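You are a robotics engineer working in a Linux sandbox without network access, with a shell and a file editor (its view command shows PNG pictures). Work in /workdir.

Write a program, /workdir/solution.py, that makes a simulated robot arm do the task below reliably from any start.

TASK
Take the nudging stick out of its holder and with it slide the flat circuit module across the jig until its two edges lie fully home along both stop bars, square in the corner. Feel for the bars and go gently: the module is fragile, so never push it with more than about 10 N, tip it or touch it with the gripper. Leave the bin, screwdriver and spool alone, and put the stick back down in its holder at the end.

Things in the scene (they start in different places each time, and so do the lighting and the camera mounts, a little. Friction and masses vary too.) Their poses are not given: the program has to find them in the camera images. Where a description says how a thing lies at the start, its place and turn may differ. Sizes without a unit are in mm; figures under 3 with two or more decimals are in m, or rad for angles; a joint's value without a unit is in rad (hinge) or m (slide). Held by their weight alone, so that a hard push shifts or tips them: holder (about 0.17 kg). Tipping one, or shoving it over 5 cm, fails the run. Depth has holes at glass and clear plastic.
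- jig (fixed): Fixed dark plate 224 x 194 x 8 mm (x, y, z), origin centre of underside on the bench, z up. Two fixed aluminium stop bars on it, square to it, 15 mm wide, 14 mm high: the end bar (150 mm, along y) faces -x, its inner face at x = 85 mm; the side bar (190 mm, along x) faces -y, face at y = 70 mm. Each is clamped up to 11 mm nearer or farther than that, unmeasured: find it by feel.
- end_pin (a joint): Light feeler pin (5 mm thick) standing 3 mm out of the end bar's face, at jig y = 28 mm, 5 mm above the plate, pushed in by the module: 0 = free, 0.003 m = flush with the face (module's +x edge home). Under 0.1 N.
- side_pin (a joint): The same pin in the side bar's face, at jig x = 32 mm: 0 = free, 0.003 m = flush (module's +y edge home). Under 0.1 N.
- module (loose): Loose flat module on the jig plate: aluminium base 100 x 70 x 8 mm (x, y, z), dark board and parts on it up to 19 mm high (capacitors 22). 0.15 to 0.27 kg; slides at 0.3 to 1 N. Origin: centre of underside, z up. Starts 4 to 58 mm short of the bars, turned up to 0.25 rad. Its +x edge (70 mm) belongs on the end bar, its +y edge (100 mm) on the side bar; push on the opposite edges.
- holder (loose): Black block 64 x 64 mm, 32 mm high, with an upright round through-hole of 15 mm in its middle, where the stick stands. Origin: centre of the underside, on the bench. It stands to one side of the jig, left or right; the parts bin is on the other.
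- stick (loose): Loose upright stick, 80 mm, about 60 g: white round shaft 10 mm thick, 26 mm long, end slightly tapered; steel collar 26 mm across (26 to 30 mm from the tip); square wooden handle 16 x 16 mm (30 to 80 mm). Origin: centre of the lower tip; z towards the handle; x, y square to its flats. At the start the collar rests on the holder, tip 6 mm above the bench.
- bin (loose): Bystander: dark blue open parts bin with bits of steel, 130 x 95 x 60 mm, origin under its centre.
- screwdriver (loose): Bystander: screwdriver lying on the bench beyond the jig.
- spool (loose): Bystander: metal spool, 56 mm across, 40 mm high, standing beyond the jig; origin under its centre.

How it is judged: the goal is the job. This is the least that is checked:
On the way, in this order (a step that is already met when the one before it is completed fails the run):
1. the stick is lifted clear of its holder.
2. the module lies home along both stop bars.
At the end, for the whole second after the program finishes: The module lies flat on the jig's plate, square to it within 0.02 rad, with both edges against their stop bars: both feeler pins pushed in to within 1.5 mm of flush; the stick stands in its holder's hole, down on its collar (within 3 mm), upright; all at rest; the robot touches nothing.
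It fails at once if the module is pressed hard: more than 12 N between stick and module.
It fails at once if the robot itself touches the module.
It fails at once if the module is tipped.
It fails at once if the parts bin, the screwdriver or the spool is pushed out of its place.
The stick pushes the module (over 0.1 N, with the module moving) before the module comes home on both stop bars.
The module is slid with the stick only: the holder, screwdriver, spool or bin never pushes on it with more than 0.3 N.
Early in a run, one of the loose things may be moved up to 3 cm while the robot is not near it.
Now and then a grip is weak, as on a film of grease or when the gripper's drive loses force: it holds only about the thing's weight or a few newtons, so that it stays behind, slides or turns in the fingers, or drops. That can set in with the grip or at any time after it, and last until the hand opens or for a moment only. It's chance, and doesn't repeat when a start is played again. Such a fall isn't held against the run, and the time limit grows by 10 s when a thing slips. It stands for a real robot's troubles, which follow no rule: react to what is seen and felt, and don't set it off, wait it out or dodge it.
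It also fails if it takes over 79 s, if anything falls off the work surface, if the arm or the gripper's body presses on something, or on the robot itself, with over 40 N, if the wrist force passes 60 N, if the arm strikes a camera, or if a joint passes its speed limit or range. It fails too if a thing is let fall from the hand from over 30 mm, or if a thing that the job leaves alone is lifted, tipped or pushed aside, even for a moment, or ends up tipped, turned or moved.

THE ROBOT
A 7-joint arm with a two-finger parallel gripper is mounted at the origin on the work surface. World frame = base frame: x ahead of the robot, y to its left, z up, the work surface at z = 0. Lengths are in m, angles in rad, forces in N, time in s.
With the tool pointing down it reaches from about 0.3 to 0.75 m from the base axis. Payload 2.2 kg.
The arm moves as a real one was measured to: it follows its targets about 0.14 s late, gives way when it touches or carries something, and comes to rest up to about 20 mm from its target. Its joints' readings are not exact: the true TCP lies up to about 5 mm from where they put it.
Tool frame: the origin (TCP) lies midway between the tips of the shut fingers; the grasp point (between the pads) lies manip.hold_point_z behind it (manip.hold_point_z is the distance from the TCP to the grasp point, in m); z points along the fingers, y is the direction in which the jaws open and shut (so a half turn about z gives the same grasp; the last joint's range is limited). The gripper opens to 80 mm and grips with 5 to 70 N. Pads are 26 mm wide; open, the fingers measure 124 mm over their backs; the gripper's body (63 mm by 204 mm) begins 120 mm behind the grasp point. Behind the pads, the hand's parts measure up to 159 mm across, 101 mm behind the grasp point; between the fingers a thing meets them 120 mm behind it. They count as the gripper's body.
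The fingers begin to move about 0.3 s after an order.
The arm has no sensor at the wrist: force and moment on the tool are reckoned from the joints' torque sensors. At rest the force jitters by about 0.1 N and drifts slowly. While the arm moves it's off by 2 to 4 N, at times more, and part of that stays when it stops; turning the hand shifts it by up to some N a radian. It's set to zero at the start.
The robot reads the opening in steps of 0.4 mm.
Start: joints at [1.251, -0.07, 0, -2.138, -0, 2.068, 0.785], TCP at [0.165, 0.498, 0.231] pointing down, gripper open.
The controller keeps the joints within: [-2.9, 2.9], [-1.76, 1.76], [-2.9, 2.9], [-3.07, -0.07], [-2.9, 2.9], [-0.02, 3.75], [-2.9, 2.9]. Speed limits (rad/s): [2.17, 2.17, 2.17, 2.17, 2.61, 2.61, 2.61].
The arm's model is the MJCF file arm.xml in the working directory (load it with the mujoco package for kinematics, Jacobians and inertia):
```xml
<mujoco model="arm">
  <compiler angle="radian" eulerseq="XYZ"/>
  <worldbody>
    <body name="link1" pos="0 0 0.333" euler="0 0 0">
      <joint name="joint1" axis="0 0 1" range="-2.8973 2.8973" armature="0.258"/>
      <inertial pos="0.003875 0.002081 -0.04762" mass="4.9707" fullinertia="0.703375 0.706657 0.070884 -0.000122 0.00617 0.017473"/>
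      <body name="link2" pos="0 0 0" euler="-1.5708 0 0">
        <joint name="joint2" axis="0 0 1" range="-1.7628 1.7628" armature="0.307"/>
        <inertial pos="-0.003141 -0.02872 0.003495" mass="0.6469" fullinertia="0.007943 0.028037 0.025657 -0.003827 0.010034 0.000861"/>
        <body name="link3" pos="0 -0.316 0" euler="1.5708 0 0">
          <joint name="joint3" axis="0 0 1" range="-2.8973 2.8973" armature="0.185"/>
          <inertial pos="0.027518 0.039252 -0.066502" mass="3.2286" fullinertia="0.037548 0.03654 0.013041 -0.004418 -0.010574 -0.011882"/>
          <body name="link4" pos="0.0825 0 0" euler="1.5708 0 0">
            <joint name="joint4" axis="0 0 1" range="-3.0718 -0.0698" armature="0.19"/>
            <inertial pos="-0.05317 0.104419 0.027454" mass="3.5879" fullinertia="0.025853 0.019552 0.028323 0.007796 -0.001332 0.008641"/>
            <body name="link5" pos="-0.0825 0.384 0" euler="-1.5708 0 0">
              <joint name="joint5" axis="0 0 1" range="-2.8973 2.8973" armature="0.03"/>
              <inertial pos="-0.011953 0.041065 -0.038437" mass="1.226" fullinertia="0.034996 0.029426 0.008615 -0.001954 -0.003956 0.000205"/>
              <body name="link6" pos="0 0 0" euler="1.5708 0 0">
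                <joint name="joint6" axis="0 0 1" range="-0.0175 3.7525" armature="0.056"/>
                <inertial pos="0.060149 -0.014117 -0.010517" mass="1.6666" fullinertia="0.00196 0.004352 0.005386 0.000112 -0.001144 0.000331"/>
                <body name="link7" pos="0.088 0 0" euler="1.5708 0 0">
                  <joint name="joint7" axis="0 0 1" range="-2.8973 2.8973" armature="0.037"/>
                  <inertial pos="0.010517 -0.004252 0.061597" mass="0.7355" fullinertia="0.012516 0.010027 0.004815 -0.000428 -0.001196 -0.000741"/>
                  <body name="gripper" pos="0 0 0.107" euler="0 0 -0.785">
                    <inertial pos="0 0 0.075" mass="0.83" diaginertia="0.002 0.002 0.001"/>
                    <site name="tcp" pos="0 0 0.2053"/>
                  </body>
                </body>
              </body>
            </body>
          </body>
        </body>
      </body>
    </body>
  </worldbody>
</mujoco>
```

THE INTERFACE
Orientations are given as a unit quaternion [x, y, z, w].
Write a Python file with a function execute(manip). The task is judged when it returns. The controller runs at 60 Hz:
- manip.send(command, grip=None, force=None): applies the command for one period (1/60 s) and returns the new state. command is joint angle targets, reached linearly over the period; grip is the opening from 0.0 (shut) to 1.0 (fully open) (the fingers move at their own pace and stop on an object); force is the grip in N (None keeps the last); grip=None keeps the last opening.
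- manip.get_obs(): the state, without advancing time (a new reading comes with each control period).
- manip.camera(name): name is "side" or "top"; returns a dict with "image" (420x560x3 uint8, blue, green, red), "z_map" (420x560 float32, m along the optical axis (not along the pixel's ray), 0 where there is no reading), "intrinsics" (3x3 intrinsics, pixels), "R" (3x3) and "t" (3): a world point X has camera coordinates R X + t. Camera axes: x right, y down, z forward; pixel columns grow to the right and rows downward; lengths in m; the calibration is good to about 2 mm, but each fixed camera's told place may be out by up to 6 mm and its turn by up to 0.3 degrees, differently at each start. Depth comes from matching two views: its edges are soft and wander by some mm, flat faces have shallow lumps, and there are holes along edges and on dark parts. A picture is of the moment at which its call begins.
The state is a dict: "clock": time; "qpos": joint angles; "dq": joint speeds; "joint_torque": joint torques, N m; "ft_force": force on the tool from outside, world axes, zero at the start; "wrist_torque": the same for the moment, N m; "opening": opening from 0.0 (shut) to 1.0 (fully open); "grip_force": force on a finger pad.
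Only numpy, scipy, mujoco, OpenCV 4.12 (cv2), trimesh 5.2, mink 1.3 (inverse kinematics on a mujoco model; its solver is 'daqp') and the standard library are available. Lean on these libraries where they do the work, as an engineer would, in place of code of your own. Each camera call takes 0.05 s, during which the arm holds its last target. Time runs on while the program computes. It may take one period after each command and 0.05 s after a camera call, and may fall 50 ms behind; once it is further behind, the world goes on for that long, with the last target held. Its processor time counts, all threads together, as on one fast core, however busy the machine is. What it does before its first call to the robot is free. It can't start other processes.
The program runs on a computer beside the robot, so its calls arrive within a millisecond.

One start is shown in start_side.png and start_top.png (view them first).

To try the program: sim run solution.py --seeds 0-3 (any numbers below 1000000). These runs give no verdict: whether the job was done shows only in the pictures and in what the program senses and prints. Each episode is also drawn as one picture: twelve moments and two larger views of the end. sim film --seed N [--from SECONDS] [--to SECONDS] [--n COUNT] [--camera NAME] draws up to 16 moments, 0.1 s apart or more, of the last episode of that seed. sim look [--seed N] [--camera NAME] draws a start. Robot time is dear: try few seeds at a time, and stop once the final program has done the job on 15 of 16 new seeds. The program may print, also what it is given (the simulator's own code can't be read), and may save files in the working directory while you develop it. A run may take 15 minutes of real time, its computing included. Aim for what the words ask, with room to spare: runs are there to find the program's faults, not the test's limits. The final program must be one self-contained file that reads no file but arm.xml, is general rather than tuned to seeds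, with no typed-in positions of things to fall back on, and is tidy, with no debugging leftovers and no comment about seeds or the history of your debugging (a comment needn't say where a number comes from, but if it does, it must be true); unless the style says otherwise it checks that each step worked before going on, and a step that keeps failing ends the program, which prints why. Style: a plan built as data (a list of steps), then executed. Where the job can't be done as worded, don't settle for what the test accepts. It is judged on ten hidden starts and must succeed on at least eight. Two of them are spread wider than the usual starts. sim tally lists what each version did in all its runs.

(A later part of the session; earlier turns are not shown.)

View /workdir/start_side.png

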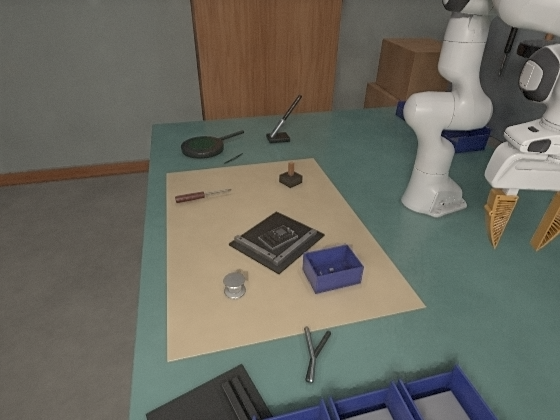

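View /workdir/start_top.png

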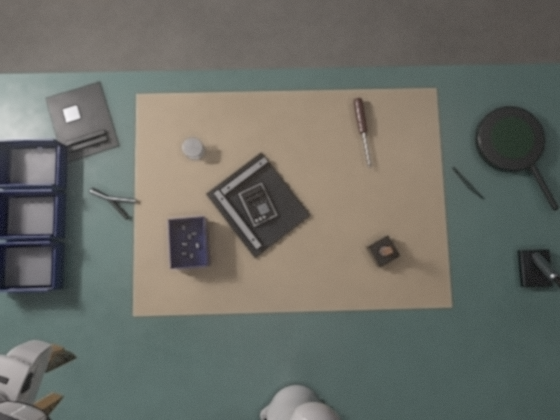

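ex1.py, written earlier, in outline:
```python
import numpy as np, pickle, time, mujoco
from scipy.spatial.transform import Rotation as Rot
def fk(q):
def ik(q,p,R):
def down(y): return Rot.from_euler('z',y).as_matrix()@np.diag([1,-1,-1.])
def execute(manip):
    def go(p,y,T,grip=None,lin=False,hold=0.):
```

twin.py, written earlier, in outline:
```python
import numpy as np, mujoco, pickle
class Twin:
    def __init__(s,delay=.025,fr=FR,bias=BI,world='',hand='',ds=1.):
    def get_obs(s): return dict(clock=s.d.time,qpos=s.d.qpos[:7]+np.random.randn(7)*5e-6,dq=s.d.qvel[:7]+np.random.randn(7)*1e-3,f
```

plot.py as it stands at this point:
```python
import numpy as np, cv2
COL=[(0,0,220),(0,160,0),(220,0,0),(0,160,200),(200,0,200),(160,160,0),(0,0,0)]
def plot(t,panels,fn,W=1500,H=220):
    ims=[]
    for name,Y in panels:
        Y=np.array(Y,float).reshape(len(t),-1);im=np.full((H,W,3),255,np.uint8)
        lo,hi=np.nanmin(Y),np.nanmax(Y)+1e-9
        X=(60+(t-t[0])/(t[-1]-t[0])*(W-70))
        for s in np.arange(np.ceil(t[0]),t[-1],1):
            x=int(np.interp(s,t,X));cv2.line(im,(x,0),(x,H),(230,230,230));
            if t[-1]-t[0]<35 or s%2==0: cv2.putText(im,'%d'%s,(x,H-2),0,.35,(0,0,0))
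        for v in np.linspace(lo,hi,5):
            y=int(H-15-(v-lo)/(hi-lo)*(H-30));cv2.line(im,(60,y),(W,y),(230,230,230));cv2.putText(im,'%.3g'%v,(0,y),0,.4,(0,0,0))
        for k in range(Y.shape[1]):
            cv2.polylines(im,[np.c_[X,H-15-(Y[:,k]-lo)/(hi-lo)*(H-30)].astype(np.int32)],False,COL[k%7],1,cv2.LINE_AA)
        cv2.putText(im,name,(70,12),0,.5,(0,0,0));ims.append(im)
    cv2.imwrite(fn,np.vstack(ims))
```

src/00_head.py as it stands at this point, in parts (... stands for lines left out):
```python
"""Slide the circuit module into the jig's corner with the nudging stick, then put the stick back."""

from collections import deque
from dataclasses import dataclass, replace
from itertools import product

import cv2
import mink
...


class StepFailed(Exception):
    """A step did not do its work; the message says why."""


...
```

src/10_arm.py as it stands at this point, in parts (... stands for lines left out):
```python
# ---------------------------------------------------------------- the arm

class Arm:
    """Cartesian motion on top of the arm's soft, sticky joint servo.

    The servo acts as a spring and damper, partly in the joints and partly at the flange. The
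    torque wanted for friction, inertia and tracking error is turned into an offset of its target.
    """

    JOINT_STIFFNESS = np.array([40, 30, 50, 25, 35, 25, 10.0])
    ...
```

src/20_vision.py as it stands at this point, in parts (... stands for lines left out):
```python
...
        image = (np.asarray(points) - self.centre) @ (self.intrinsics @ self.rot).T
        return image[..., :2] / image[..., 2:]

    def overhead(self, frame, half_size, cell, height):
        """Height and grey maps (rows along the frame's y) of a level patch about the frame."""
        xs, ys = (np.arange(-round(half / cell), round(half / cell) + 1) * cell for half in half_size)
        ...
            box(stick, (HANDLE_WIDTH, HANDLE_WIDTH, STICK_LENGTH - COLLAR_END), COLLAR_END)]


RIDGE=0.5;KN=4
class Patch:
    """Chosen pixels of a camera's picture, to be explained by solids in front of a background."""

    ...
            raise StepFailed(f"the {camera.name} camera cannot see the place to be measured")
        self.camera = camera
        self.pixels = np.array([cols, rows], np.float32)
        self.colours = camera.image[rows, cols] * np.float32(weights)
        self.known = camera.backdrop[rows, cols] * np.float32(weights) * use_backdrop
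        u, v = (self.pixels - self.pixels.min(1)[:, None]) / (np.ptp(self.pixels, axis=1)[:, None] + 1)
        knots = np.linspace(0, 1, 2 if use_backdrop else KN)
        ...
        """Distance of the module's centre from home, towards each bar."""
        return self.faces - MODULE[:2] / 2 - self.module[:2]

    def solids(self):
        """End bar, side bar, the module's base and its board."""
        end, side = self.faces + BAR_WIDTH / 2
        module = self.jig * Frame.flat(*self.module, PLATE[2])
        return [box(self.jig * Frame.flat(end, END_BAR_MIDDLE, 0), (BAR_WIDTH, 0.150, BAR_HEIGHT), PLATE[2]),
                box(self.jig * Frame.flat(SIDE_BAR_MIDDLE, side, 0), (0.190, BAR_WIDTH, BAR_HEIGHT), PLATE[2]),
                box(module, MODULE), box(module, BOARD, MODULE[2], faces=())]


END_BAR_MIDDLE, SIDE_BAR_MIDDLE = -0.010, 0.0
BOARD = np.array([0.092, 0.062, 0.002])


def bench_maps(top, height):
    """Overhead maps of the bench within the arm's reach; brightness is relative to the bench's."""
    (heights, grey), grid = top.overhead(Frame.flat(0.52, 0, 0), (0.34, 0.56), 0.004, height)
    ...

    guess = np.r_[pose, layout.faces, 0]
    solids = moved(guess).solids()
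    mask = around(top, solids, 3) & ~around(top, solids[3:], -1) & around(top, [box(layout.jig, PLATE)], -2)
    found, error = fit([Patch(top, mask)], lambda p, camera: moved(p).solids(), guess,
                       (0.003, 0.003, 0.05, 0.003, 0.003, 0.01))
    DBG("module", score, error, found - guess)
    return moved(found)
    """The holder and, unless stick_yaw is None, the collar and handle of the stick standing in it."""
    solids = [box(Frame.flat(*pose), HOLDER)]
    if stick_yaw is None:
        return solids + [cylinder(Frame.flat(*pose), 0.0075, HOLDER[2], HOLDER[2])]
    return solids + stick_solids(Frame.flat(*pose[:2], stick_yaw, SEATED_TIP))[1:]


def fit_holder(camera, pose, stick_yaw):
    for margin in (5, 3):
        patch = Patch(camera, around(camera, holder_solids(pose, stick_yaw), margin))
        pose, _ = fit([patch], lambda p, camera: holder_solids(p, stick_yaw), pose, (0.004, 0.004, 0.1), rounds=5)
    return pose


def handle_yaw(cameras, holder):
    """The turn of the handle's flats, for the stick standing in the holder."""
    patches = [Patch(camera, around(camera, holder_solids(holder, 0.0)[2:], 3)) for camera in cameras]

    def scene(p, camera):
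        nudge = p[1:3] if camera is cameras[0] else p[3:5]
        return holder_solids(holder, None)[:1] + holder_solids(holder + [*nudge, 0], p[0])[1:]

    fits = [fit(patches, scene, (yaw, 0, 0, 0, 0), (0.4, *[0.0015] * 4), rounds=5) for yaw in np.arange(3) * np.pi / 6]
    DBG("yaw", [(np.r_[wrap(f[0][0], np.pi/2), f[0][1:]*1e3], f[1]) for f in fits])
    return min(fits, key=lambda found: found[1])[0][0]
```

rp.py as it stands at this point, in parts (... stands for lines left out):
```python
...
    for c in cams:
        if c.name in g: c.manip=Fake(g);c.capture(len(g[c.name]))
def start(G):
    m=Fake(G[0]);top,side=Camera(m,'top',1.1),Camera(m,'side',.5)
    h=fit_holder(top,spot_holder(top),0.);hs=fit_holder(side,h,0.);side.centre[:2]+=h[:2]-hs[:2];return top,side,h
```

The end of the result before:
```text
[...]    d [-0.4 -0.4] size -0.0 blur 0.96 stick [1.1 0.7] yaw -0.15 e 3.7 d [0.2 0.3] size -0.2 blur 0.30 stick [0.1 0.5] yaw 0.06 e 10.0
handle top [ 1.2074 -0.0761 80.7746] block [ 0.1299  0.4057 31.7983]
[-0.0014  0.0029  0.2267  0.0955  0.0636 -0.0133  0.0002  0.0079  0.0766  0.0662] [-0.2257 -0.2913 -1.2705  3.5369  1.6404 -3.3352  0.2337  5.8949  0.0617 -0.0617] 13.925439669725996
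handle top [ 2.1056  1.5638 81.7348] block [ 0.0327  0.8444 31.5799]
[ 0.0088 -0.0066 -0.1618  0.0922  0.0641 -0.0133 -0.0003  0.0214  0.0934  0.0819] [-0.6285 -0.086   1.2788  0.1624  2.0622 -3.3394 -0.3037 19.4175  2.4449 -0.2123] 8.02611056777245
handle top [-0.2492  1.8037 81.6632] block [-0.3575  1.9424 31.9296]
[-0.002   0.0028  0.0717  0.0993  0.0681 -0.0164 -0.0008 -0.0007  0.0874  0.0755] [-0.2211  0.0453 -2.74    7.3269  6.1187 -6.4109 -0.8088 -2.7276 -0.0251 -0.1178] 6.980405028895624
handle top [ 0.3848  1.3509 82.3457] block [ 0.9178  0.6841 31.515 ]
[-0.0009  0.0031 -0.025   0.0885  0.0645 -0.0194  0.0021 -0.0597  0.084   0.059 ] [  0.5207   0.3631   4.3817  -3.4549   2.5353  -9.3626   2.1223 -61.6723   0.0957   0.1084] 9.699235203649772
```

```bash
cd /workdir; cat > a10.py <<'E'
import pickle,numpy as np,sys,mujoco
from ex1 import fk,m,d
from twin import KQ,DQ,KX,DX
from plot import plot
np.set_printoptions(precision=2,suppress=True,linewidth=200)
for f in sys.argv[1:]:
    log,_=pickle.load(open(f,'rb'));A={k:np.array([l[k] for l in log]) for k in log[0]};t=A['clock']
    c=np.array([np.interp(t-.028,t,A['cmd'][:,i]) for i in range(7)]).T;acc=np.gradient(A['dq'],t,axis=0);T=[]
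    for q,v,cc,a in zip(A['qpos'],A['dq'],c,acc):
        p,R,J=fk(q);J[:3]+=np.cross(J[3:].T,-.2053*R[:,2]).T;mujoco.mj_crb(m,d);Ma=np.zeros(7);mujoco.mj_mulM(m,d,Ma,a)
        T.append(KQ*(cc-q)-DQ*v+J.T@(KX*(J@(cc-q))-DX*(J@v))-Ma)
    T=np.array(T);v=A['dq'];hi,lo=[np.array([np.median(T[(s*v[:,j]>.006)&(s*v[:,j]<.2),j]) for j in range(7)]) for s in (1,-1)]
    print((hi-lo)/2,(hi+lo)/2)
s=(t>11)&(t<15)
plot(t[s],[('qerr',(A['qpos']-np.roll(A['refq'],2,0))[s]),('dq',np.clip(v[s],-.3,.3)),('T',T[s])],'data/p.png',H=300)
E
python a10.py data/run_218210997.pkl data/run_218205180.pkl
```

View /workdir/data/p.png

```text
[0.94 1.47 0.78 0.83 1.04 0.49 0.36] [-0.03 -1.34 -0.13  0.45  0.03  0.06  0.07]
[0.97 1.36 0.67 0.79 1.05 0.51 0.38] [-0.05 -1.67 -0.05  0.69  0.02  0.13  0.08]
```

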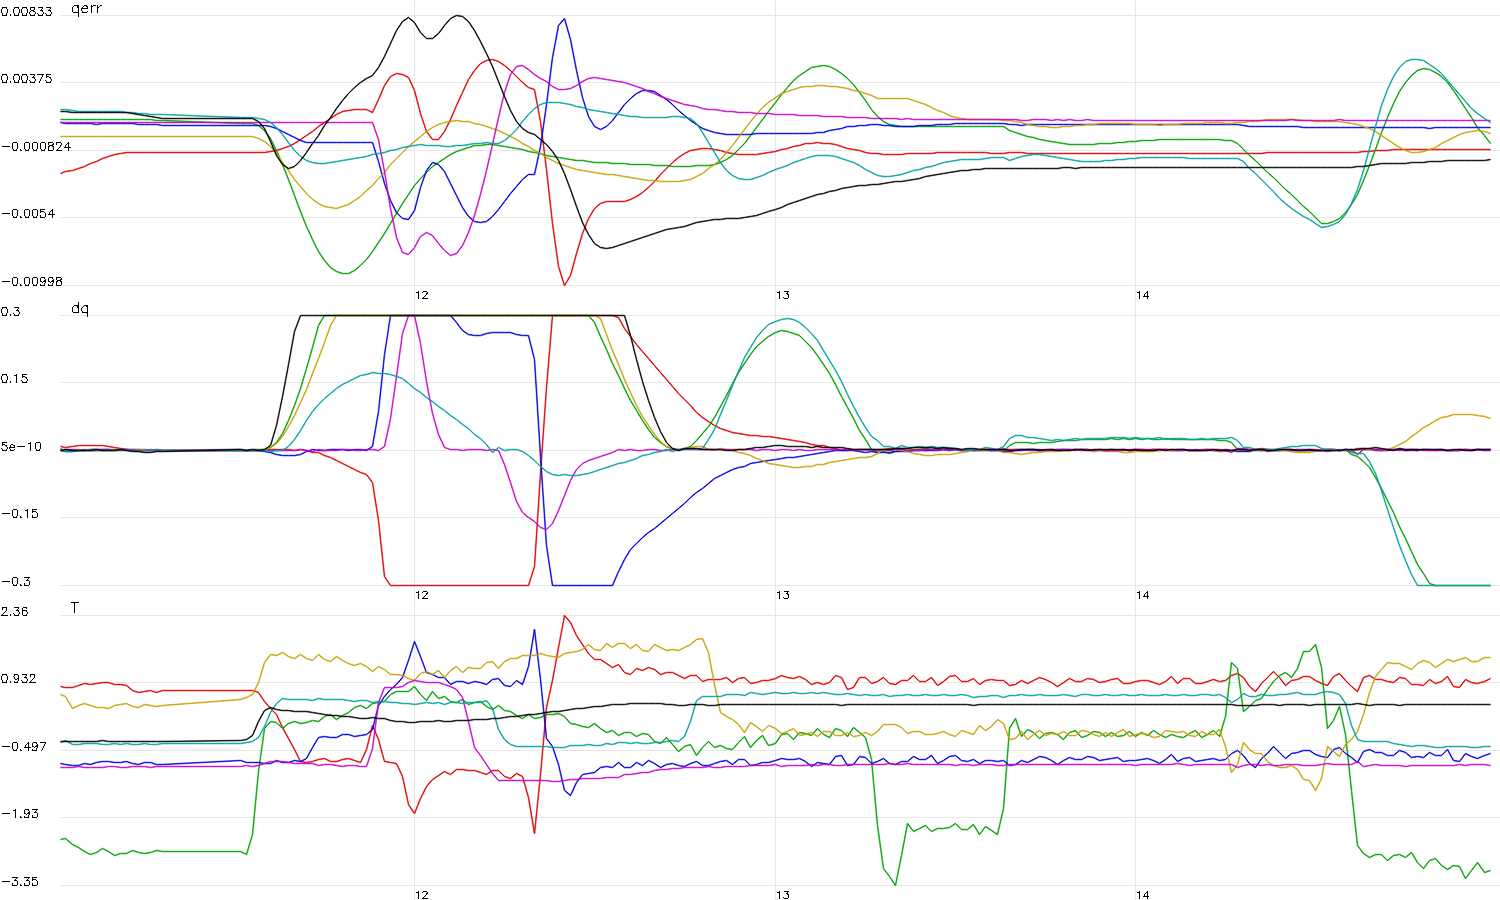

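```bash
cd /workdir; cat > src/00_head.py <<'E'
"""Slide the circuit module into the jig's corner with the nudging stick, then put the stick back.

PLAN, at the end of the file, lists the steps. Things are found by fitting their known shapes to the
camera pictures; the plate, the stop bars and the holder's seat are found by feel.
The world frame used here is the top camera's, levelled on the bench.
"""

from collections import Counter, deque
from dataclasses import dataclass, replace
from itertools import product
from typing import Callable

import cv2
import mink
import mujoco
import numpy as np
from scipy.optimize import least_squares
from scipy.spatial import cKDTree
from scipy.spatial.transform import Rotation
from scipy.special import expit

DT = 1 / 60
UP = np.array([0.0, 0.0, 1.0])

# The hand
FLANGE_TO_TCP = 0.2053
JAW_TRAVEL = 0.080
GRIP_FORCE = 40.0
FINGER_SECTIONS = np.array([  # distance behind the tip, half width, thickness
    (0.0, 0.012, 0.002), (0.040, 0.013, 0.021), (0.085, 0.013, 0.034)])

# The things
PLATE = np.array([0.224, 0.194, 0.008])
BAR_WIDTH, BAR_HEIGHT = 0.015, 0.014
BAR_FACES = np.array([0.085, 0.070])  # nominal; here and below, index 0 is the end bar, 1 the side bar
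BAR_LENGTHS, BAR_MIDDLES = (0.150, 0.190), (-0.0135, 0.0)
BAR_NAMES = ("end bar", "side bar")
PINS = (0.028, 0.032)  # each bar's feeler pin, measured along that bar
MODULE = np.array([0.100, 0.070, 0.008])
BOARD = np.array([0.093, 0.064, 0.002])
MODULE_HEIGHT = 0.022
HOLDER = np.array([0.064, 0.064, 0.032])
HOLE_RADIUS = 0.0075
SHAFT_RADIUS, COLLAR_RADIUS, HANDLE_WIDTH = 0.005, 0.013, 0.016
SHAFT_END, COLLAR_END, STICK_LENGTH = 0.026, 0.030, 0.080  # measured from the tip
SEATED_TIP = HOLDER[2] - SHAFT_END

# How the job is done
TCP_ON_STICK = 0.036  # from the stick's tip to the fingertips
CARRY_HEIGHT = 0.044  # of the stick's tip above the bench
SKIM_HEIGHT = 0.002  # of the stick's tip above the plate while pushing
CLEARANCE = 0.014  # between stick and module when coming down or going round
BRISK_SPEED, GENTLE_SPEED = 0.028, 0.010
FELT_FORCE = 4.0
HOME_GAP, HOME_ANGLE = 0.0009, 0.012  # what the top camera must show


class StepFailed(Exception):
    """A step did not do its work; the message says why."""


class GripWeakened(Exception):
    """The fingers lost their force on the stick, or the stick itself."""


# ---------------------------------------------------------------- geometry

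def turn(axis, angle):
    return Rotation.from_euler(axis, angle).as_matrix()


def wrap(angle, period):
    return (angle + period / 2) % period - period / 2


def unit(vector):
    return vector / np.linalg.norm(vector)


def bearing(vector):
    return np.arctan2(vector[1], vector[0])


def smooth(s):
    """Minimum-jerk progress; its greatest slope is 1.875."""
    return s ** 3 * (10 - 15 * s + 6 * s * s)


def pointing_down(yaw):
    return turn("z", yaw) @ np.diag([1.0, -1.0, -1.0])


@dataclass
class Frame:
    pos: np.ndarray
    rot: np.ndarray

    @classmethod
    def flat(cls, x, y, yaw, z=0.0):
        c, s = np.cos(yaw), np.sin(yaw)
        return cls(np.array([x, y, z]), np.array([[c, -s, 0], [s, c, 0], [0, 0, 1.0]]))

    @property
    def yaw(self):
        return bearing(self.rot[:, 0])

    def __call__(self, points):
        return np.asarray(points) @ self.rot.T + self.pos

    def __mul__(self, other):
        return Frame(self(other.pos), self.rot @ other.rot)

    def inverse(self):
        return Frame(-self.rot.T @ self.pos, self.rot.T)

    def shifted(self, offset):
        return Frame(self.pos + offset, self.rot)


def sweep(start, end):
    """The poses from start to end as a function of 0..1, swinging round the robot's base."""
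    a, b = (np.array([np.hypot(*f.pos[:2]), bearing(f.pos), f.pos[2]]) for f in (start, end))
    spin = Rotation.from_matrix(end.rot @ start.rot.T).as_rotvec()

    def pose(s):
        radius, angle, z = a + s * (b - a)
        return Frame(np.array([radius * np.cos(angle), radius * np.sin(angle), z]),
                     Rotation.from_rotvec(s * spin).as_matrix() @ start.rot)

    return pose


E
cat > src/10_arm.py <<'E'
# ---------------------------------------------------------------- the arm

class Arm:
    """Cartesian motion on top of the arm's soft, sticky joint servo.

    The servo acts as a spring and damper, partly in the joints and partly at the flange. The
    torque wanted for friction, inertia and tracking error is turned into an offset of its target.
    """

    JOINT_STIFFNESS = np.array([40, 30, 50, 25, 35, 25, 10.0])
    JOINT_DAMPING = np.array([4, 6, 5, 5, 3, 2, 1.0])
    FLANGE_STIFFNESS = np.array([400, 400, 400, 15, 15, 15.0])
    FLANGE_DAMPING = np.array([37, 37, 37, 2, 2, 2.0])
    FRICTION = np.array([0.92, 1.44, 0.75, 0.81, 1.0, 0.51, 0.37])
    TORQUE_BIAS = np.array([0.0, -1.45, -0.05, 0.55, 0.0, 0.09, 0.07])
    CRUISE_SPEEDS = np.array([1.4, 1.4, 1.4, 1.4, 1.8, 1.8, 2.0])
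    LAG = 2  # control periods by which the arm trails its reference

    def __init__(self, manip, model):
        self.manip, self.model, self.data = manip, model, mujoco.MjData(model)
        self.obs = manip.get_obs()
        q = self.obs["qpos"]
        self.config = mink.Configuration(model, q)
        self.reach_task = mink.FrameTask("tcp", "site", 1.0, 0.5, lm_damping=1e-3)
        self.elbow_task = mink.PostureTask(model, cost=[0, 0, 0.03, 0, 0, 0, 0], gain=0.05)
        self.elbow_task.set_target(q)
        self.limits = [mink.ConfigurationLimit(model, min_distance_from_limits=0.1)]
        self.refs = deque([q.copy()] * (self.LAG + 2), maxlen=self.LAG + 2)
        self.forces = deque([self.obs["ft_force"]] * 30, maxlen=30)
        self.trim = np.zeros(7)
        self.shift = np.zeros(3)  # where the cameras see the TCP, less where the joints put it
        self.jaws = JAW_TRAVEL
        self.watch_grip = False
        self.trail = deque([self.pose()] * (self.LAG + 1), maxlen=self.LAG + 1)

    @property
    def goal(self):
        """The pose last asked for."""
        return self.trail[-1]

    @property
    def gap(self):
        return self.obs["opening"] * JAW_TRAVEL

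    @property
    def has_stick(self):
        return self.jaws == 0 and self.gap > 0.5 * HANDLE_WIDTH

    @property
    def grips_firmly(self):
        return self.has_stick and self.obs["grip_force"] > 0.6 * GRIP_FORCE

    def pose(self):
        self.data.qpos[:] = self.obs["qpos"]
        mujoco.mj_kinematics(self.model, self.data)
        tcp = self.data.site("tcp")
        return Frame(tcp.xpos + self.shift, tcp.xmat.reshape(3, 3).copy())

    def lag(self):
        return self.trail[0].pos - self.pose().pos

    def force(self, newest=0, oldest=3):
        """Mean force on the tool over a span of past control periods."""
        return np.mean(list(self.forces)[::-1][newest:oldest], axis=0)

    def recalibrate(self, offset):
        self.shift = self.shift + offset
        self.trail = deque([pose.shifted(offset) for pose in self.trail], maxlen=self.trail.maxlen)

    def solve(self, q, pose, rounds=2):
        """Joint angles for a pose, starting from nearby ones."""
        self.config.update(q)
        self.reach_task.set_target(
            mink.SE3.from_rotation_and_translation(mink.SO3.from_matrix(pose.rot), pose.pos - self.shift))
        for _ in range(rounds):
            velocity = mink.solve_ik(self.config, [self.reach_task, self.elbow_task], DT, "daqp",
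                                     damping=1e-5, limits=self.limits)
            self.config.integrate_inplace(velocity, DT)
        return self.config.q

    def step(self, pose, learn=True):
        """Follow the pose for one control period."""
        self.trail.append(pose)
        change = self.solve(self.refs[-1], pose) - self.refs[-1]
        self.refs.append(self.refs[-1] + change / max(1, np.max(abs(change) / (1.1 * DT * self.CRUISE_SPEEDS))))
        speeds = np.diff(self.refs, axis=0) / DT
        acceleration = np.clip((speeds[-1] - speeds[-3]) / (2 * DT), -8, 8)
        error = self.refs[0] - self.obs["qpos"]

        tcp = self.pose()
        mujoco.mj_comPos(self.model, self.data)
        mujoco.mj_crb(self.model, self.data)
        jac, inertial = np.zeros((6, 7)), np.zeros(7)
        mujoco.mj_jac(self.model, self.data, jac[:3], jac[3:], tcp(-FLANGE_TO_TCP * UP) - self.shift,
                      self.model.body("gripper").id)
        mujoco.mj_mulM(self.model, self.data, inertial, acceleration)
        stiffness = np.diag(self.JOINT_STIFFNESS) + jac.T * self.FLANGE_STIFFNESS @ jac
        damping = np.diag(self.JOINT_DAMPING) + jac.T * self.FLANGE_DAMPING @ jac

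        if learn:
            self.trim += 4 * DT * stiffness @ np.clip(error, -0.004, 0.004)
            self.trim = np.clip(self.trim, -0.6 * self.FRICTION, 0.6 * self.FRICTION)
        friction = 0.75 * self.FRICTION * np.tanh((speeds[-1] + 7 * error) / 0.008)
        torque = (self.TORQUE_BIAS + self.trim + friction + inertial + 1.5 * stiffness @ error
                  + damping @ (speeds[-1] + 0.4 * (speeds[0] - self.obs["dq"])))
        target = np.clip(self.refs[-1] + np.linalg.solve(stiffness, torque), *self.model.jnt_range.T)
        self.obs = self.manip.send(target, grip=self.jaws / JAW_TRAVEL, force=GRIP_FORCE)
        self.forces.append(self.obs["ft_force"])
        if self.watch_grip and not self.grips_firmly:
            self.watch_grip = False
            raise GripWeakened

    def wait(self, seconds, until=lambda: False):
        for _ in range(round(seconds / DT)):
            self.step(self.goal)
            if until():
                break

    def settle(self):
        self.wait(0.5, lambda: np.linalg.norm(self.lag()) < 0.0007 and max(abs(self.obs["dq"])) < 0.02)

    def open_to(self, gap):
        self.watch_grip, self.jaws = False, gap
        self.wait(1.5, lambda: abs(self.gap - gap) < 0.002)

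    def close(self):
        self.jaws = 0
        self.wait(1.2, lambda: self.grips_firmly or self.gap < 0.003)
        self.wait(0.15)
        self.watch_grip = True

    def duration(self, *ends):
        """Time needed to move through the poses in turn; infinite if they are out of reach."""
        start, q, total = self.goal, self.refs[-1], 0.0
        for end in ends:
            path, length = sweep(start, end), np.linalg.norm(end.pos - start.pos)
            angle = Rotation.from_matrix(end.rot @ start.rot.T).magnitude()
            count = int(1 + 15 * length + 3 * angle)
            seconds = max(0.3, 1.9 * np.sqrt(length), 3.0 * length)
            for s in np.linspace(0, 1, count + 1)[1:]:
                q, before = self.solve(q, path(s)), q
                seconds = max(seconds, 1.875 * count * np.max(abs(q - before) / self.CRUISE_SPEEDS))
            q = self.solve(q, end)
            if np.linalg.norm(self.reach_task.compute_error(self.config)) > 0.003:
                return np.inf
            start, total = end, total + seconds
        return total

    def move(self, end, at_least=0.0):
        seconds = max(self.duration(end), at_least)
        if seconds == np.inf:
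            raise StepFailed(f"the place {end.pos.round(3)} is out of reach")
        path, count = sweep(self.goal, end), int(np.ceil(seconds / DT))
        for i in range(1, count + 1):
            self.step(path(smooth(i / count)))
            if np.linalg.norm(self.lag()) > 0.006 and np.linalg.norm(self.force() - self.force(15, 30)) > 8:
                self.stop()
                raise StepFailed("the hand met something in its way")

    def move_by(self, offset):
        self.move(self.goal.shifted(offset))

    def braking(self):
        """How long it takes to stop from the present motion, and how far the hand goes meanwhile."""
        velocity = (self.trail[-1].pos - self.trail[-2].pos) / DT
        seconds = max(0.1, np.linalg.norm(velocity) / 2.5)
        return seconds, velocity * seconds / 2

    def stop(self, sink=0.0):
        """Come to rest from the present motion, sinking by the given height meanwhile."""
        start, (seconds, run_on) = self.goal, self.braking()
        spin = Rotation.from_matrix(start.rot @ self.trail[-2].rot.T).as_rotvec() * seconds / (2 * DT)
        total = max(seconds, 1.9 * np.sqrt(sink))
        for t in np.arange(DT, total + DT, DT):
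            done = 1 - max(1 - t / seconds, 0) ** 2
            self.step(Frame(start.pos + done * run_on - smooth(min(t / total, 1)) * sink * UP,
                            Rotation.from_rotvec(done * spin).as_matrix() @ start.rot))

    def feel(self, direction, distance, brisk=0.0):
        """Go along the direction, gently after the brisk part. True if something firm stops the tool."""
        start, travelled, speed, calm = self.goal, 0.0, 0.0, self.force()
        while travelled < distance:
            lag = self.lag() @ direction
            free = lag < 0.001
            if free and travelled > 0.005:
                calm = self.force(8, 24)
            push = (calm - self.force()) @ direction
            if lag > 0.005 or push > (2 * FELT_FORCE if free else FELT_FORCE):
                DBG("felt", round(lag * 1e3, 1), round(push, 1), round(travelled * 1e3, 1), round(distance*1e3,1))
                return True
            wanted = BRISK_SPEED if travelled < brisk and lag < 0.002 else GENTLE_SPEED
            speed += np.clip(wanted - speed, -0.2 * DT, 0.12 * DT)
            travelled += speed * DT
            self.step(start.shifted(travelled * direction), learn=free)
        return False


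E
python - <<'E'
s=open('src/20_vision.py').read()
s=s.replace("RIDGE=0.5;KN=4\n","def linear_light(colours):\n    return 170 * (colours / 170) ** 2.2\n\n\n").replace("RIDGE","1.0").replace("else KN","else 4")
s=s.replace("camera.image[rows, cols] *","linear_light(camera.image[rows, cols]) *").replace("camera.backdrop[rows, cols] *","linear_light(camera.backdrop[rows, cols]) *")
s=s.replace("""END_BAR_MIDDLE, SIDE_BAR_MIDDLE = -0.010, 0.0
BOARD = np.array([0.092, 0.062, 0.002])


""","")
s=s.replace("""        return [box(self.jig * Frame.flat(end, END_BAR_MIDDLE, 0), (BAR_WIDTH, 0.150, BAR_HEIGHT), PLATE[2]),
                box(self.jig * Frame.flat(SIDE_BAR_MIDDLE, side, 0), (0.190, BAR_WIDTH, BAR_HEIGHT), PLATE[2]),
                box(module, MODULE), box(module, BOARD, MODULE[2], faces=())]""",
"""        bars = Frame.flat(end, BAR_MIDDLES[0], np.pi / 2), Frame.flat(BAR_MIDDLES[1], side, 0)
        return [*(box(self.jig * bar, (length, BAR_WIDTH, BAR_HEIGHT), PLATE[2])
                  for bar, length in zip(bars, BAR_LENGTHS)),
                box(module, MODULE), box(module, BOARD, MODULE[2], faces=())]""")
s=s.replace('''    def solids(self):
''','''    def square(self):
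        return abs(self.module[2]) < HOME_ANGLE

    def on_bars(self):
        return (self.shortfall() < HOME_GAP) & self.square()

    def solids(self):
''')
s=s.replace('''class Patch:''','''class Patch:''')
s=s.replace('''def linear_light''','''def finger_solids(hand, gap, camera):
    """The far finger and the near finger."""
    fingers = [Solid(hand([(x * half_width, side * (gap / 2 + back * thickness), -behind)
                           for behind, half_width, thickness in FINGER_SECTIONS for back in (0, 1) for x in (-1, 1)]),
                     ([0, 1, 9, 8], [0, 2, 10, 8], [1, 3, 11, 9])) for side in (1, -1)]
    return fingers if hand.inverse()(camera.centre)[1] < 0 else fingers[::-1]


def linear_light''')
s=s.replace('''    def overhead(self''','''    def unhidden(self, point, slack):
        """Mask of the pixels that show nothing nearer than the point, give or take the slack."""
        hidden = (self.depth > 0) & (self.depth < self.rot[2] @ (point - self.centre) - slack)
        return cv2.dilate(hidden.astype(np.uint8), np.ones((7, 7))) == 0

    def overhead(self''')
s=s.replace("""& around(top, [box(layout.jig, PLATE)], -2)
""","""& around(top, [box(layout.jig, PLATE)], -2)
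    mask &= top.unhidden(layout.jig.pos, 0.1)
""")
s=s.replace("0.0075, HOLDER[2]","HOLE_RADIUS, HOLDER[2]")
s=s[:s.index("def fit_holder")]+'''def fit_holder(camera, pose, stick_yaw):
    for margin in (5, 3):
        mask = around(camera, holder_solids(pose, stick_yaw), margin) & camera.unhidden(np.r_[pose[:2], 0], 0.15)
        pose, _ = fit([Patch(camera, mask)], lambda p, camera: holder_solids(p, stick_yaw), pose,
                      (0.004, 0.004, 0.1), rounds=5)
    return pose


def follow_holder(side, pose):
    """The empty holder's pose in the side camera, allowing for its having been moved a few cm."""
    (heights, grey), grid = side.overhead(Frame.flat(*pose[:2], 0), (0.09, 0.09), 0.002, HOLDER[2])
    dark_top = (abs(heights - HOLDER[2]) < 0.006) & (grey < 0.7 * np.percentile(grey, 70))
    x, y, yaw, score = search([np.float32(dark_top)], grid, lambda x, y: [np.float32(outside(x, y, HOLDER) < 0)],
                              0.046, pose[2] + np.arange(-0.45, 0.46, 0.15))
    DBG("follow", x, y, yaw - pose[2], score)
    if score < 0.5:
        return pose
    return fit_holder(side, pose if np.hypot(x, y) < 0.005 else np.array([pose[0] + x, pose[1] + y, yaw]), None)


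def stick_top(top, place):
    """Height of the highest thing that the top camera sees over a place, the robot apart."""
    points, _ = top.cloud()
    heights = points[(np.linalg.norm(points[:, :2] - place[:2], axis=1) < 0.007) & (points[:, 2] < 0.11), 2]
    return np.percentile(heights, 75) if len(heights) else 0.0


def fit_standing_stick(top, side, holder):
    """(x, y, yaw) of the stick in the holder."""
    patches = [Patch(camera, around(camera, holder_solids(holder, 0.0)[1:], 3)) for camera in (top, side)]

    def scene(p, camera):
        nudge = p[1:3] if camera is top else p[3:5]
        return holder_solids(holder, None)[:1] + holder_solids(holder + [*nudge, 0], p[0])[1:]

    fits = [fit(patches, scene, (yaw, 0, 0, 0, 0), (0.4, *[0.0015] * 4), rounds=5)
            for yaw in holder[2] + np.arange(3) * np.pi / 6]
    found = min(fits, key=lambda result: result[1])[0]
    DBG("stick yaw", found[0] - holder[2], found[1:] * 1e3)
    return np.r_[holder[:2] + found[1:3] / 2, found[0]]


BLUE_FIRST = (1, 0.5, 0.5)  # the orange fingers and the white shaft differ most from the bench in blue


def hand_offset(cameras, hand, gap):
    """Where the cameras see the fingers, less where they are thought to be."""
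    offset = np.zeros(3)
    for margin in (5, 3):
        tips = [box(hand.shifted(offset), (0.026, gap + 0.036, 0.045), -0.045)]
        patches = [Patch(camera, around(camera, tips, margin) & camera.unhidden(hand.pos, 0.1), BLUE_FIRST, True)
                   for camera in cameras]
        offset, error = fit(patches, lambda p, camera: finger_solids(hand.shifted(p), gap, camera),
                            offset, [0.005] * 3, rounds=6)
    DBG("hand", offset * 1e3, error)
    if np.linalg.norm(offset) > 0.02:
        raise StepFailed("the fingers are not seen where they should be")
    return offset


def fit_held_stick(cameras, hand, hold):
    """The stick's frame in the hand's, allowing for its having slid or turned between the pads."""
    pivot = (TCP_ON_STICK + 0.012) * UP

    def slipped(p):
        rot = turn("y", p[2])
        return hold * Frame(pivot - rot @ pivot + [p[0], p[3], p[1]], rot)

    def scene(p, camera):
        far, near = finger_solids(hand.shifted(p[4:]), HANDLE_WIDTH, camera)
        return [far, *stick_solids(hand * slipped(p)), near]

    def patches(guesses, margin):
        return [Patch(camera, camera.unhidden(hand.pos, 0.1) & around(
            camera, [solid for p in guesses for solid in stick_solids(hand * slipped(p))[:2]], margin), BLUE_FIRST, True)
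            for camera in cameras]

    guesses = [np.array([0, slide, angle, 0, 0, 0, 0])
               for slide in np.arange(0.006, -0.031, -0.006) for angle in np.arange(-0.45, 0.46, 0.15)]
    wide = patches(guesses, 1)
    guess = min(guesses, key=lambda p: sum(np.sum(patch.residual(scene(p, patch.camera)) ** 2) for patch in wide))
    across = 0.003 if len(cameras) > 1 else 1e-5
    found, error = fit(patches([guess], 4), scene, guess, (0.004, 0.005, 0.08, across, 0.002, 0.002, 0.002))
    DBG("held", guess[1:3], found * [1e3, 1e3, 1, 1e3, 1e3, 1e3, 1e3], error)
    return slipped(found)


def find_fallen_stick(top, near):
    """The frame of a stick that lies or stands on its own, found by its wooden handle."""
    def redness(image):
        return (image[..., 2] - image[..., 1]) / (image[..., 2] + image[..., 1] + 30)

    points = (top.rays * top.depth[..., None]) @ top.rot + top.centre
    distance = np.linalg.norm(points[..., :2] - near[:2], axis=-1)
    low = (top.depth > 0) & (points[..., 2] < 0.125) & (distance < 0.25)
    wood = low & (redness(top.image) > 0.10) & (redness(top.image) - redness(top.backdrop) > 0.035)
    count, labels = cv2.connectedComponents(wood.astype(np.uint8))
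    sizes = np.bincount(labels[wood], minlength=count)
    if sizes.max() < 12:
        raise StepFailed("the stick has dropped and is not in sight")
    handle = points[labels == sizes.argmax()]
    height = np.percentile(handle[:, 2], 75)
    if height > STICK_LENGTH - 0.012:
        crown = handle[handle[:, 2] > height - 0.005].mean(0)
        return Frame.flat(*crown[:2], 0, crown[2] - STICK_LENGTH)

    middle = handle.mean(0)
    axis = np.r_[np.linalg.svd(handle[:, :2] - middle[:2], full_matrices=False)[2][0], 0]
    along, across = ((handle - middle) @ v for v in (axis, np.cross(UP, axis)))
    ridge = (abs(across) < 0.005) & (abs(along) < 0.017)
    slope, level = np.polyfit(along[ridge], handle[ridge, 2], 1)
    axis, middle = unit(axis + slope * UP), np.r_[middle[:2], level - HANDLE_WIDTH / 2]

    def lying(p, sign):
        z = turn("z", p[3]) @ (sign * axis)
        y = unit(np.cross(UP, z))
        rot = np.c_[np.cross(y, z), y, z] @ turn("y", p[4])
        return Frame(middle + p[:3] - rot[:, 2] * (COLLAR_END + STICK_LENGTH) / 2, rot)

    both = [solid for sign in (1, -1) for solid in stick_solids(lying(np.zeros(5), sign))]
    patch = Patch(top, around(top, both, 3), use_backdrop=True)
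    fits = {sign: fit([patch], lambda p, camera: stick_solids(lying(p, sign)), np.zeros(5),
                      (0.003, 0.003, 1e-4, 0.1, 1e-3)) for sign in (1, -1)}
    sign = min(fits, key=lambda key: fits[key][1])
    DBG("fallen", sizes.max(), middle, axis, fits)
    return lying(fits[sign][0], sign)


'''
open('src/20_vision.py','w').write(s)
E
cat > src/30_push.py <<'E'
# ---------------------------------------------------------------- planning the pushes

@dataclass
class Stroke:
    """A straight push of the stick's tip, in the jig's frame."""
    axis: int
    start: np.ndarray
    heading: np.ndarray
    length: float
    to_bar: bool


def covers_pin(layout, axis):
    """Whether the module would meet this bar's pin head-on. Met from the side, a pin could snag it."""
    other = 1 - axis
    return layout.module[other] + MODULE[other] / 2 > PINS[axis] + 0.013


def plan_stroke(layout, axis, stop_short=0.0):
    """A stroke towards one bar, and the layout expected after it."""
    other, mirror = 1 - axis, 1 - 2 * axis
    half, angle = MODULE[axis] / 2, mirror * layout.module[2]
    distance, beside = max(layout.shortfall()[axis] - stop_short, 0.001), layout.gaps()[other]
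    along_bar = beside < 0.003 and covers_pin(layout, other)
    if along_bar:
        # An off-centre contact keeps the front corner on the other bar, a slanted push the rear one.
        slant, offset = 0.12, -0.011
    else:
        # A pushed block turns at (half * (angle - slant) - offset) / (half^2 + friction radius^2) per metre.
        slant = -0.12 if beside < 0.012 else 0.0
        growth = np.exp(distance * half / (half ** 2 + 0.05 ** 2))
        offset = np.clip(half * (angle * growth / (growth - 1) - slant), -0.17 * MODULE[other], 0.17 * MODULE[other])

    heading, contact = np.zeros(2), np.zeros(3)
    heading[[axis, other]] = np.cos(slant), np.sin(slant)
    contact[[axis, other]] = -half - SHAFT_RADIUS, offset
    contact = Frame.flat(*layout.module)(contact)[:2]
    start = contact - CLEARANCE * heading
    module = np.zeros(3)
    module[axis] = layout.module[axis] + layout.shortfall()[axis] - stop_short
    module[other] = layout.module[other] if along_bar else contact[other] + slant * distance - offset
    length = (module[axis] - half - SHAFT_RADIUS - start[axis]) / heading[axis]
    return Stroke(axis, start, heading, length, stop_short == 0), replace(layout, module=module)


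def plan_strokes(layout):
    """Onto one bar, along it into the corner, and onto the first bar again to close any gap."""
    on_end, on_side = layout.on_bars()
    if on_end or on_side:
        order = [(0, 0), (1, 0)] if on_side else [(1, 0), (0, 0)]
    elif covers_pin(layout, 1):
        order = [(1, 0), (0, 0), (1, 0)]
    elif covers_pin(layout, 0):
        order = [(0, 0), (1, 0), (0, 0)]
    else:
        order = [(0, 0.018), (1, 0), (0, 0), (1, 0)]
    strokes = []
    for axis, stop_short in order:
        stroke, layout = plan_stroke(layout, axis, stop_short)
        strokes.append(stroke)
    return strokes


E
cat > src/40_job.py <<'E'
# ---------------------------------------------------------------- the job

SQUARE_HOLD = Frame(TCP_ON_STICK * UP, pointing_down(0))  # the stick in the hand's frame
APPROACH_GAP = 0.044


class Job:
    """What is known about the scene, and the steps that act on it."""

    def __init__(self, manip, model):
        self.arm = Arm(manip, model)
        self.top, self.side = Camera(manip, "top", blur=0.95), Camera(manip, "side", blur=0.4)
        self.layout = self.holder = self.terrain = None
        self.hold = SQUARE_HOLD
        self.calibrated = False
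        self.side_bias = np.zeros(3)  # the holder's pose as known, less as the side camera sees it

    # ---- carrying the stick

    def stick(self):
        return self.arm.pose() * self.hold

    def hand_for(self, tip, yaw, symmetry=np.pi):
        """The hand's pose for the stick upright at a place, turned to the handiest equal of yaw."""
        now = (self.arm.goal * self.hold).yaw
        yaws = now + wrap(yaw - now, symmetry) + symmetry * np.array([0, 1, -1])
        yaw = min(yaws, key=lambda y: abs(y - now) + 10 * (abs(wrap(y - bearing(tip) - 0.75, 2 * np.pi)) > 2.3))
        return Frame.flat(*tip[:2], yaw, tip[2]) * self.hold.inverse()

    def ground(self, place, radius):
        """Height of whatever is highest near a place on the bench."""
        tree, heights = self.terrain
        near = heights[tree.query_ball_point(place[:2], radius)]
        height = np.sort(near)[-3] if len(near) > 2 else 0.0
        if outside(*Frame.flat(*self.holder).inverse()(place)[:2], HOLDER) < radius:
            height = max(height, HOLDER[2])
        on_jig = self.layout.jig.inverse()(place)
        if outside(*Frame.flat(*self.layout.module).inverse()(on_jig)[:2], MODULE) < radius:
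            height = max(height, PLATE[2] + MODULE_HEIGHT)
        return height

    def rise(self, height=CARRY_HEIGHT):
        """Straight up until the stick's tip, or the empty hand over a standing stick, is at the height."""
        lowest = self.stick().pos[2] if self.arm.has_stick else self.arm.pose().pos[2] - STICK_LENGTH + 0.022
        if lowest < height - 0.003:
            self.arm.move_by((height - lowest + self.arm.pose().pos[2] - self.arm.goal.pos[2]) * UP)

    def carry(self, place, yaw):
        """Carry the stick, upright and clear of everything, to above a place."""
        path = sweep(self.stick(), Frame.flat(*place[:2], 0))
        height = max(CARRY_HEIGHT, *(self.ground(path(s).pos, 0.025) + 0.010 for s in np.linspace(0, 1, 12)))
        self.rise(height)
        self.arm.move(self.hand_for(np.r_[place[:2], height], yaw))

    def lookout(self):
        """The place beside the holder where the cameras see the fingers, the holder and the jig."""
        return np.array([self.holder[0] - 0.075, self.holder[1], 0.0])

    def inspect_hold(self):
        """Show the stick to the side camera, which looks along the jaws, and measure how it is held."""
        self.carry(self.lookout(), bearing(self.side.centre - self.lookout()) - np.pi / 2)
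        self.arm.settle()
        self.side.capture(2)
        self.hold = self.upright(fit_held_stick([self.side], self.arm.pose(), SQUARE_HOLD))

    @staticmethod
    def upright(hold):
        """The hold, with a lean too small to measure taken as none."""
        if Rotation.from_matrix(hold.rot @ SQUARE_HOLD.rot.T).magnitude() < 0.09:
            return Frame(hold.pos, SQUARE_HOLD.rot)
        return hold

    def held_well(self):
        slide = self.hold.pos - SQUARE_HOLD.pos
        return abs(slide[0]) < 0.009 and -0.007 < slide[2] < 0.014 and self.hold.rot[2, 2] < -np.cos(0.15)

    # ---- the holder

    def look_at_holder(self):
        """Hover by the holder, leaning back so that the top camera sees it and the fingers."""
        self.arm.jaws = APPROACH_GAP
        self.rise()
        place = self.lookout() + 0.115 * UP
        lean = 0.58 - np.arctan2(place[0] - self.top.centre[0], self.top.centre[2] - place[2])
        poses = [Frame(place, turn("y", -lean) @ pointing_down(yaw)) for yaw in (0.1, 0.1 + np.pi)]
        self.arm.move(min(poses, key=self.arm.duration))
        self.arm.settle()
        self.top.capture(2)
        self.side.capture(2)

    def stick_in_holder(self):
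        return abs(stick_top(self.top, self.holder) - SEATED_TIP - STICK_LENGTH) < 0.010

    def grasp_standing(self, tip, yaw):
        self.hold, self.arm.jaws = SQUARE_HOLD, APPROACH_GAP
        grasp = self.hand_for(tip, yaw, np.pi / 2)
        self.arm.move(grasp.shifted((STICK_LENGTH - TCP_ON_STICK + 0.016) * UP))
        self.arm.move(grasp)
        self.arm.settle()
        self.arm.close()
        DBG("gap", self.arm.gap)

    def seat_stick(self):
        """Feel the held stick down into the holder's hole and let it go there."""
        self.holder = follow_holder(self.side, self.holder - self.side_bias) + self.side_bias
        DBG("holder now", self.holder)
        sight = unit((self.side.centre - np.r_[self.holder[:2], 0]) * [1, 1, 0])
        across, yaw = np.cross(UP, sight), (self.arm.goal * self.hold).yaw
        tries = [(0, 0), (1, 0), (-1, 0), (0, 1), (0, -1), (2, 0), (-2, 0), (1, 1), (1, -1), (-1, 1), (-1, -1)]
        for index, (a, b) in enumerate(tries):
            place = np.r_[self.holder[:2], HOLDER[2] + 0.005] + 0.0035 * (a * sight + b * across)
            hand = Frame.flat(*place[:2], yaw, place[2]) * self.hold.inverse()
            self.arm.move(hand.shifted(0.004 * UP) if index == 0 else hand)
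            self.arm.settle()
            self.arm.feel(-UP, self.stick().pos[2] - HOLDER[2] + 0.007)
            if self.stick().pos[2] < HOLDER[2] - 0.0055:
                depth = self.stick().pos[2] - SEATED_TIP
                seated = self.arm.feel(-UP, depth + 0.010, brisk=depth - 0.006)
                DBG("seat", index, self.stick().pos[2] - SEATED_TIP)
                if seated and self.stick().pos[2] < SEATED_TIP + 0.005:
                    self.arm.move(self.arm.pose())
                    self.arm.open_to(0.030)
                    return
            self.rise(place[2])
        raise StepFailed("the stick does not go down into the holder's hole")

    # ---- steps

    def survey(self):
        if self.layout is not None:
            self.top.capture(3)
        self.layout = find_module(self.top, find_jig(self.top))
        self.holder = spot_holder(self.top)
        points, _ = self.top.cloud()
        on_module = Frame.flat(*self.layout.module).inverse()(self.layout.jig.inverse()(points))
        points[outside(on_module[:, 0], on_module[:, 1], MODULE) < 0.005, 2] = PLATE[2]
        points[np.linalg.norm(points[:, :2] - self.holder[:2], axis=1) < 0.055, 2] = 0
        points = points[(points[:, 2] < 0.12) & (np.linalg.norm(points[:, :2] - [0.5, 0], axis=1) < 0.55)]
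        self.terrain = cKDTree(points[:, :2], balanced_tree=False), points[:, 2]
        DBG("survey", self.holder, self.layout.jig.pos, self.layout.jig.yaw, self.layout.faces, self.layout.module)

    def take_stick(self):
        if not self.arm.has_stick:
            for _ in range(2):
                self.look_at_holder()
                before, self.holder = self.holder, spot_holder(self.top)
                if np.linalg.norm((self.holder - before)[:2]) < 0.012:
                    break
            self.holder = fit_holder(self.top, self.holder, self.holder[2])
            if not self.stick_in_holder():
                raise StepFailed("the stick is not standing in its holder")
            seen = fit_holder(self.side, self.holder, self.holder[2])
            self.side.centre[:2] += (self.holder - seen)[:2]
            stick = fit_standing_stick(self.top, self.side, self.holder)
            self.side.centre[:2] += (stick - self.holder)[:2]
            self.holder[:2] = stick[:2]
            DBG("holder", self.holder, seen - self.holder, stick_top(self.top, self.holder))
            self.arm.recalibrate(hand_offset([self.top, self.side], self.arm.pose(), self.arm.gap))
            self.grasp_standing(np.r_[stick[:2], SEATED_TIP], stick[2])
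        self.inspect_hold()
        if not self.held_well():
            self.seat_stick()
            raise StepFailed("the stick sat badly in the fingers")

    def look_at_module(self):
        if not self.arm.has_stick or np.linalg.norm((self.stick().pos - self.lookout())[:2]) > 0.012:
            self.take_stick()
        self.top.capture(3)
        self.layout = find_module(self.top, self.layout)
        DBG("module", self.layout.shortfall() * 1e3, self.layout.module, self.layout.faces)

    def slide_module(self):
        self.look_at_module()
        if self.layout.on_bars().all():
            return
        strokes = plan_strokes(self.layout)
        level = self.come_down(strokes[0])
        for stroke, following in zip(strokes, [*strokes[1:], None]):
            as_expected = self.push(stroke)
            if following is None or not as_expected:
                break
            self.go_round(following, level)
        self.look_at_module()
        if not self.layout.on_bars().all():
            gaps = (1000 * self.layout.shortfall()).round(1)
            raise StepFailed(f"the module is {gaps} mm from the bars, turned by {self.layout.module[2]:.3f} rad")

    def stroke_yaw(self, stroke):
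        """The jaws face along the push, so that it cannot turn the stick between the pads."""
        return self.layout.jig.yaw + (1 - stroke.axis) * np.pi / 2

    def come_down(self, stroke):
        """Touch the plate near the stroke's start; returns the height at which the tip skims it."""
        spot = self.layout.jig([*np.maximum(stroke.start, 0.005 - PLATE[:2] / 2), PLATE[2]])
        self.carry(spot, self.stroke_yaw(stroke))
        self.arm.move(self.hand_for(spot + 0.017 * UP, self.stroke_yaw(stroke)))
        touched = self.arm.feel(-UP, 0.026, brisk=0.009)
        level = self.stick().pos[2]
        DBG("plate", level - PLATE[2])
        if not touched or level > PLATE[2] + 0.0055:
            raise StepFailed("the stick did not find the plate beside the module")
        self.arm.move(self.hand_for(np.r_[spot[:2], level + SKIM_HEIGHT], self.stroke_yaw(stroke)))
        return level + SKIM_HEIGHT

    def go_round(self, stroke, level):
        """Skim round the module's free corner to the start of the next stroke."""
        corner = self.layout.jig.inverse()((self.arm.goal * self.hold).pos)[:2]
        corner[stroke.axis] = stroke.start[stroke.axis]
        halfway = self.layout.jig.yaw + np.pi / 4
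        end = self.hand_for(self.layout.jig([*stroke.start, level]), self.stroke_yaw(stroke))
        spin = sweep(self.arm.goal, end)(0.5).rot @ self.hold.rot
        self.arm.move(Frame(self.layout.jig([*corner, level]), spin) * self.hold.inverse())
        self.arm.move(end)

    def push(self, stroke):
        """Make one stroke and back off. True if it ended where it was meant to."""
        jig, axis = self.layout.jig, stroke.axis
        heading = jig.rot @ [*stroke.heading, 0]

        def remaining():
            return stroke.length - (jig.inverse()(self.stick().pos)[:2] - stroke.start) @ stroke.heading

        self.arm.wait(0.1)
        if stroke.to_bar:
            stopped = self.arm.feel(heading, remaining() + 0.014, brisk=remaining() - 0.007)
        else:
            stopped = self.arm.feel(heading, remaining(), brisk=remaining() - 0.002)
        miss = remaining()
        DBG("stroke", axis, stopped, round(miss * 1e3, 2), jig.inverse()(self.stick().pos))
        lead = (self.arm.goal.pos - self.arm.pose().pos) @ heading
        self.arm.move_by(-(lead + CLEARANCE) * jig.rot[:, axis])
        return stopped == stroke.to_bar and abs(miss) < 0.007

    def return_stick(self):
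        if self.arm.has_stick:
            if np.linalg.norm((self.stick().pos - self.lookout())[:2]) > 0.012:
                self.inspect_hold()
            self.seat_stick()
        self.look_at_holder()
        DBG("end", stick_top(self.top, self.holder))
        if not self.stick_in_holder():
            raise StepFailed("the stick is not standing in its holder")

    # ---- when the grip weakens

    def recover_grip(self):
        DBG("WEAK", self.arm.gap, self.arm.obs["grip_force"], self.stick().pos)
        if self.arm.has_stick:
            self.land_stick()
        if self.arm.has_stick:
            self.arm.watch_grip = True
            self.inspect_hold()
            if not self.held_well():
                self.seat_stick()
        else:
            self.fetch_stick()

    def land_stick(self):
        """Stop and sink with the sliding stick; unless the grip returns, stand it down and grip anew."""
        tip = (self.arm.goal * self.hold).pos + self.arm.braking()[1]
        in_hole = np.linalg.norm(tip[:2] - self.holder[:2]) < 0.005 and tip[2] < HOLDER[2] + 0.01
        floor = SEATED_TIP if in_hole else self.ground(tip, 0.008)
        self.arm.stop(sink=max(tip[2] - (HOLDER[2] if in_hole else floor) - 0.014, 0))
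        self.arm.wait(0.15, lambda: self.arm.grips_firmly)
        DBG("landed", floor, self.arm.gap, self.arm.obs["grip_force"], self.stick().pos)
        if self.arm.has_stick and not self.arm.grips_firmly:
            depth = self.stick().pos[2] - floor
            self.arm.feel(-UP, depth, brisk=depth - 0.002)
            self.arm.open_to(HANDLE_WIDTH + 0.008)
            self.arm.close()
            DBG("regripped", self.arm.gap, self.arm.obs["grip_force"])

    def fetch_stick(self):
        raise StepFailed("dropped")


@dataclass(frozen=True)
class Step:
    name: str
    action: Callable
    tries: int


PLAN = [
    Step("survey the bench", Job.survey, tries=2),
    Step("take the stick from its holder", Job.take_stick, tries=3),
    Step("slide the module home", Job.slide_module, tries=4),
    Step("put the stick back", Job.return_stick, tries=3),
]
RECOVERY = Step("recover from a weak grip", Job.recover_grip, tries=3)


def execute(manip):
    job = Job(manip, mujoco.MjModel.from_xml_path("arm.xml"))
    steps, failures = deque(PLAN), Counter()
    while steps:
        step = steps[0]
        try:
            step.action(job)
            steps.popleft()
        except GripWeakened:
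            print(f"The grip weakened during '{step.name}'.")
            if step is not RECOVERY:
                steps.appendleft(RECOVERY)
        except StepFailed as reason:
            failures[step] += 1
            print(f"'{step.name}' failed: {reason}.")
            if failures[step] == step.tries:
                print("Giving up.")
                return
    print("Done: the module is home and the stick is back in its holder.")
E
sed -i 's/ref=a.pos/ref=a.goal.pos-a.shift,shift=a.shift/' src/dbg.py
cat > mk.sh <<'E'
cat src/00_head.py src/10_arm.py src/20_vision.py src/30_push.py src/40_job.py src/dbg.py $1 > dev.py
E
sh mk.sh
sed -i "s/1\.1),Camera(m,'side',.5)/.95),Camera(m,'side',.4)/" rp.py
cat > a11.py <<'E'
from rp import *
import time
for f in ('data/run_218210997.pkl','data/run_218205180.pkl'):
    log,G=groups(f);top,side,h=start(G)
    def H(g): use((top,side),g);p,R,_=fk(g['obs']['qpos']);return Frame(p,R)
    t=time.time();o=hand_offset([top,side],H(G[1]),G[1]['obs']['opening']*.08);print(time.time()-t)
hold=Frame(.036*UP,pointing_down(0))
for i in (5,6,7):
    t=time.time();T=H(G[i]).shifted(o);fit_held_stick([side],T,hold);print(time.time()-t);print(follow_holder(side,h)-h)
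E
OMP_NUM_THREADS=1 python a11.py
```

```text
    holder 1.3433355
    hand [-3.8283  4.1427 -0.6364] 8.612373386098112
0.05672121047973633
    holder 1.3100631
    hand [0.164  0.1876 1.3816] 4.45809337005724
0.0425567626953125
    held [ 0. -0.] [-0.2361 -2.0957  0.0409  0.0001 -0.7575 -0.0427  0.4705] 10.228162989454724
0.1252579689025879
    follow 0.002 0.008 -0.15000000000000013 0.8652131
[-0.0001 -0.0004  0.0013]
    held [ 0. -0.] [ 4.0594  0.3317  0.0934 -0.      1.0097 -0.1181 -0.4443] 7.763743203028501
0.10172390937805176
    follow 0.002 0.008 0.0 0.8716944
[-0.0001 -0.0004  0.0015]
    held [-0.006 -0.   ] [-0.361  -6.4173  0.0367  0.0005 -1.3527  0.2603 -0.0617] 10.696936071878966
0.10736727714538574
    follow 0.002 0.01 -0.15000000000000013 0.8572845
[-0.0001 -0.0004  0.0015]
```

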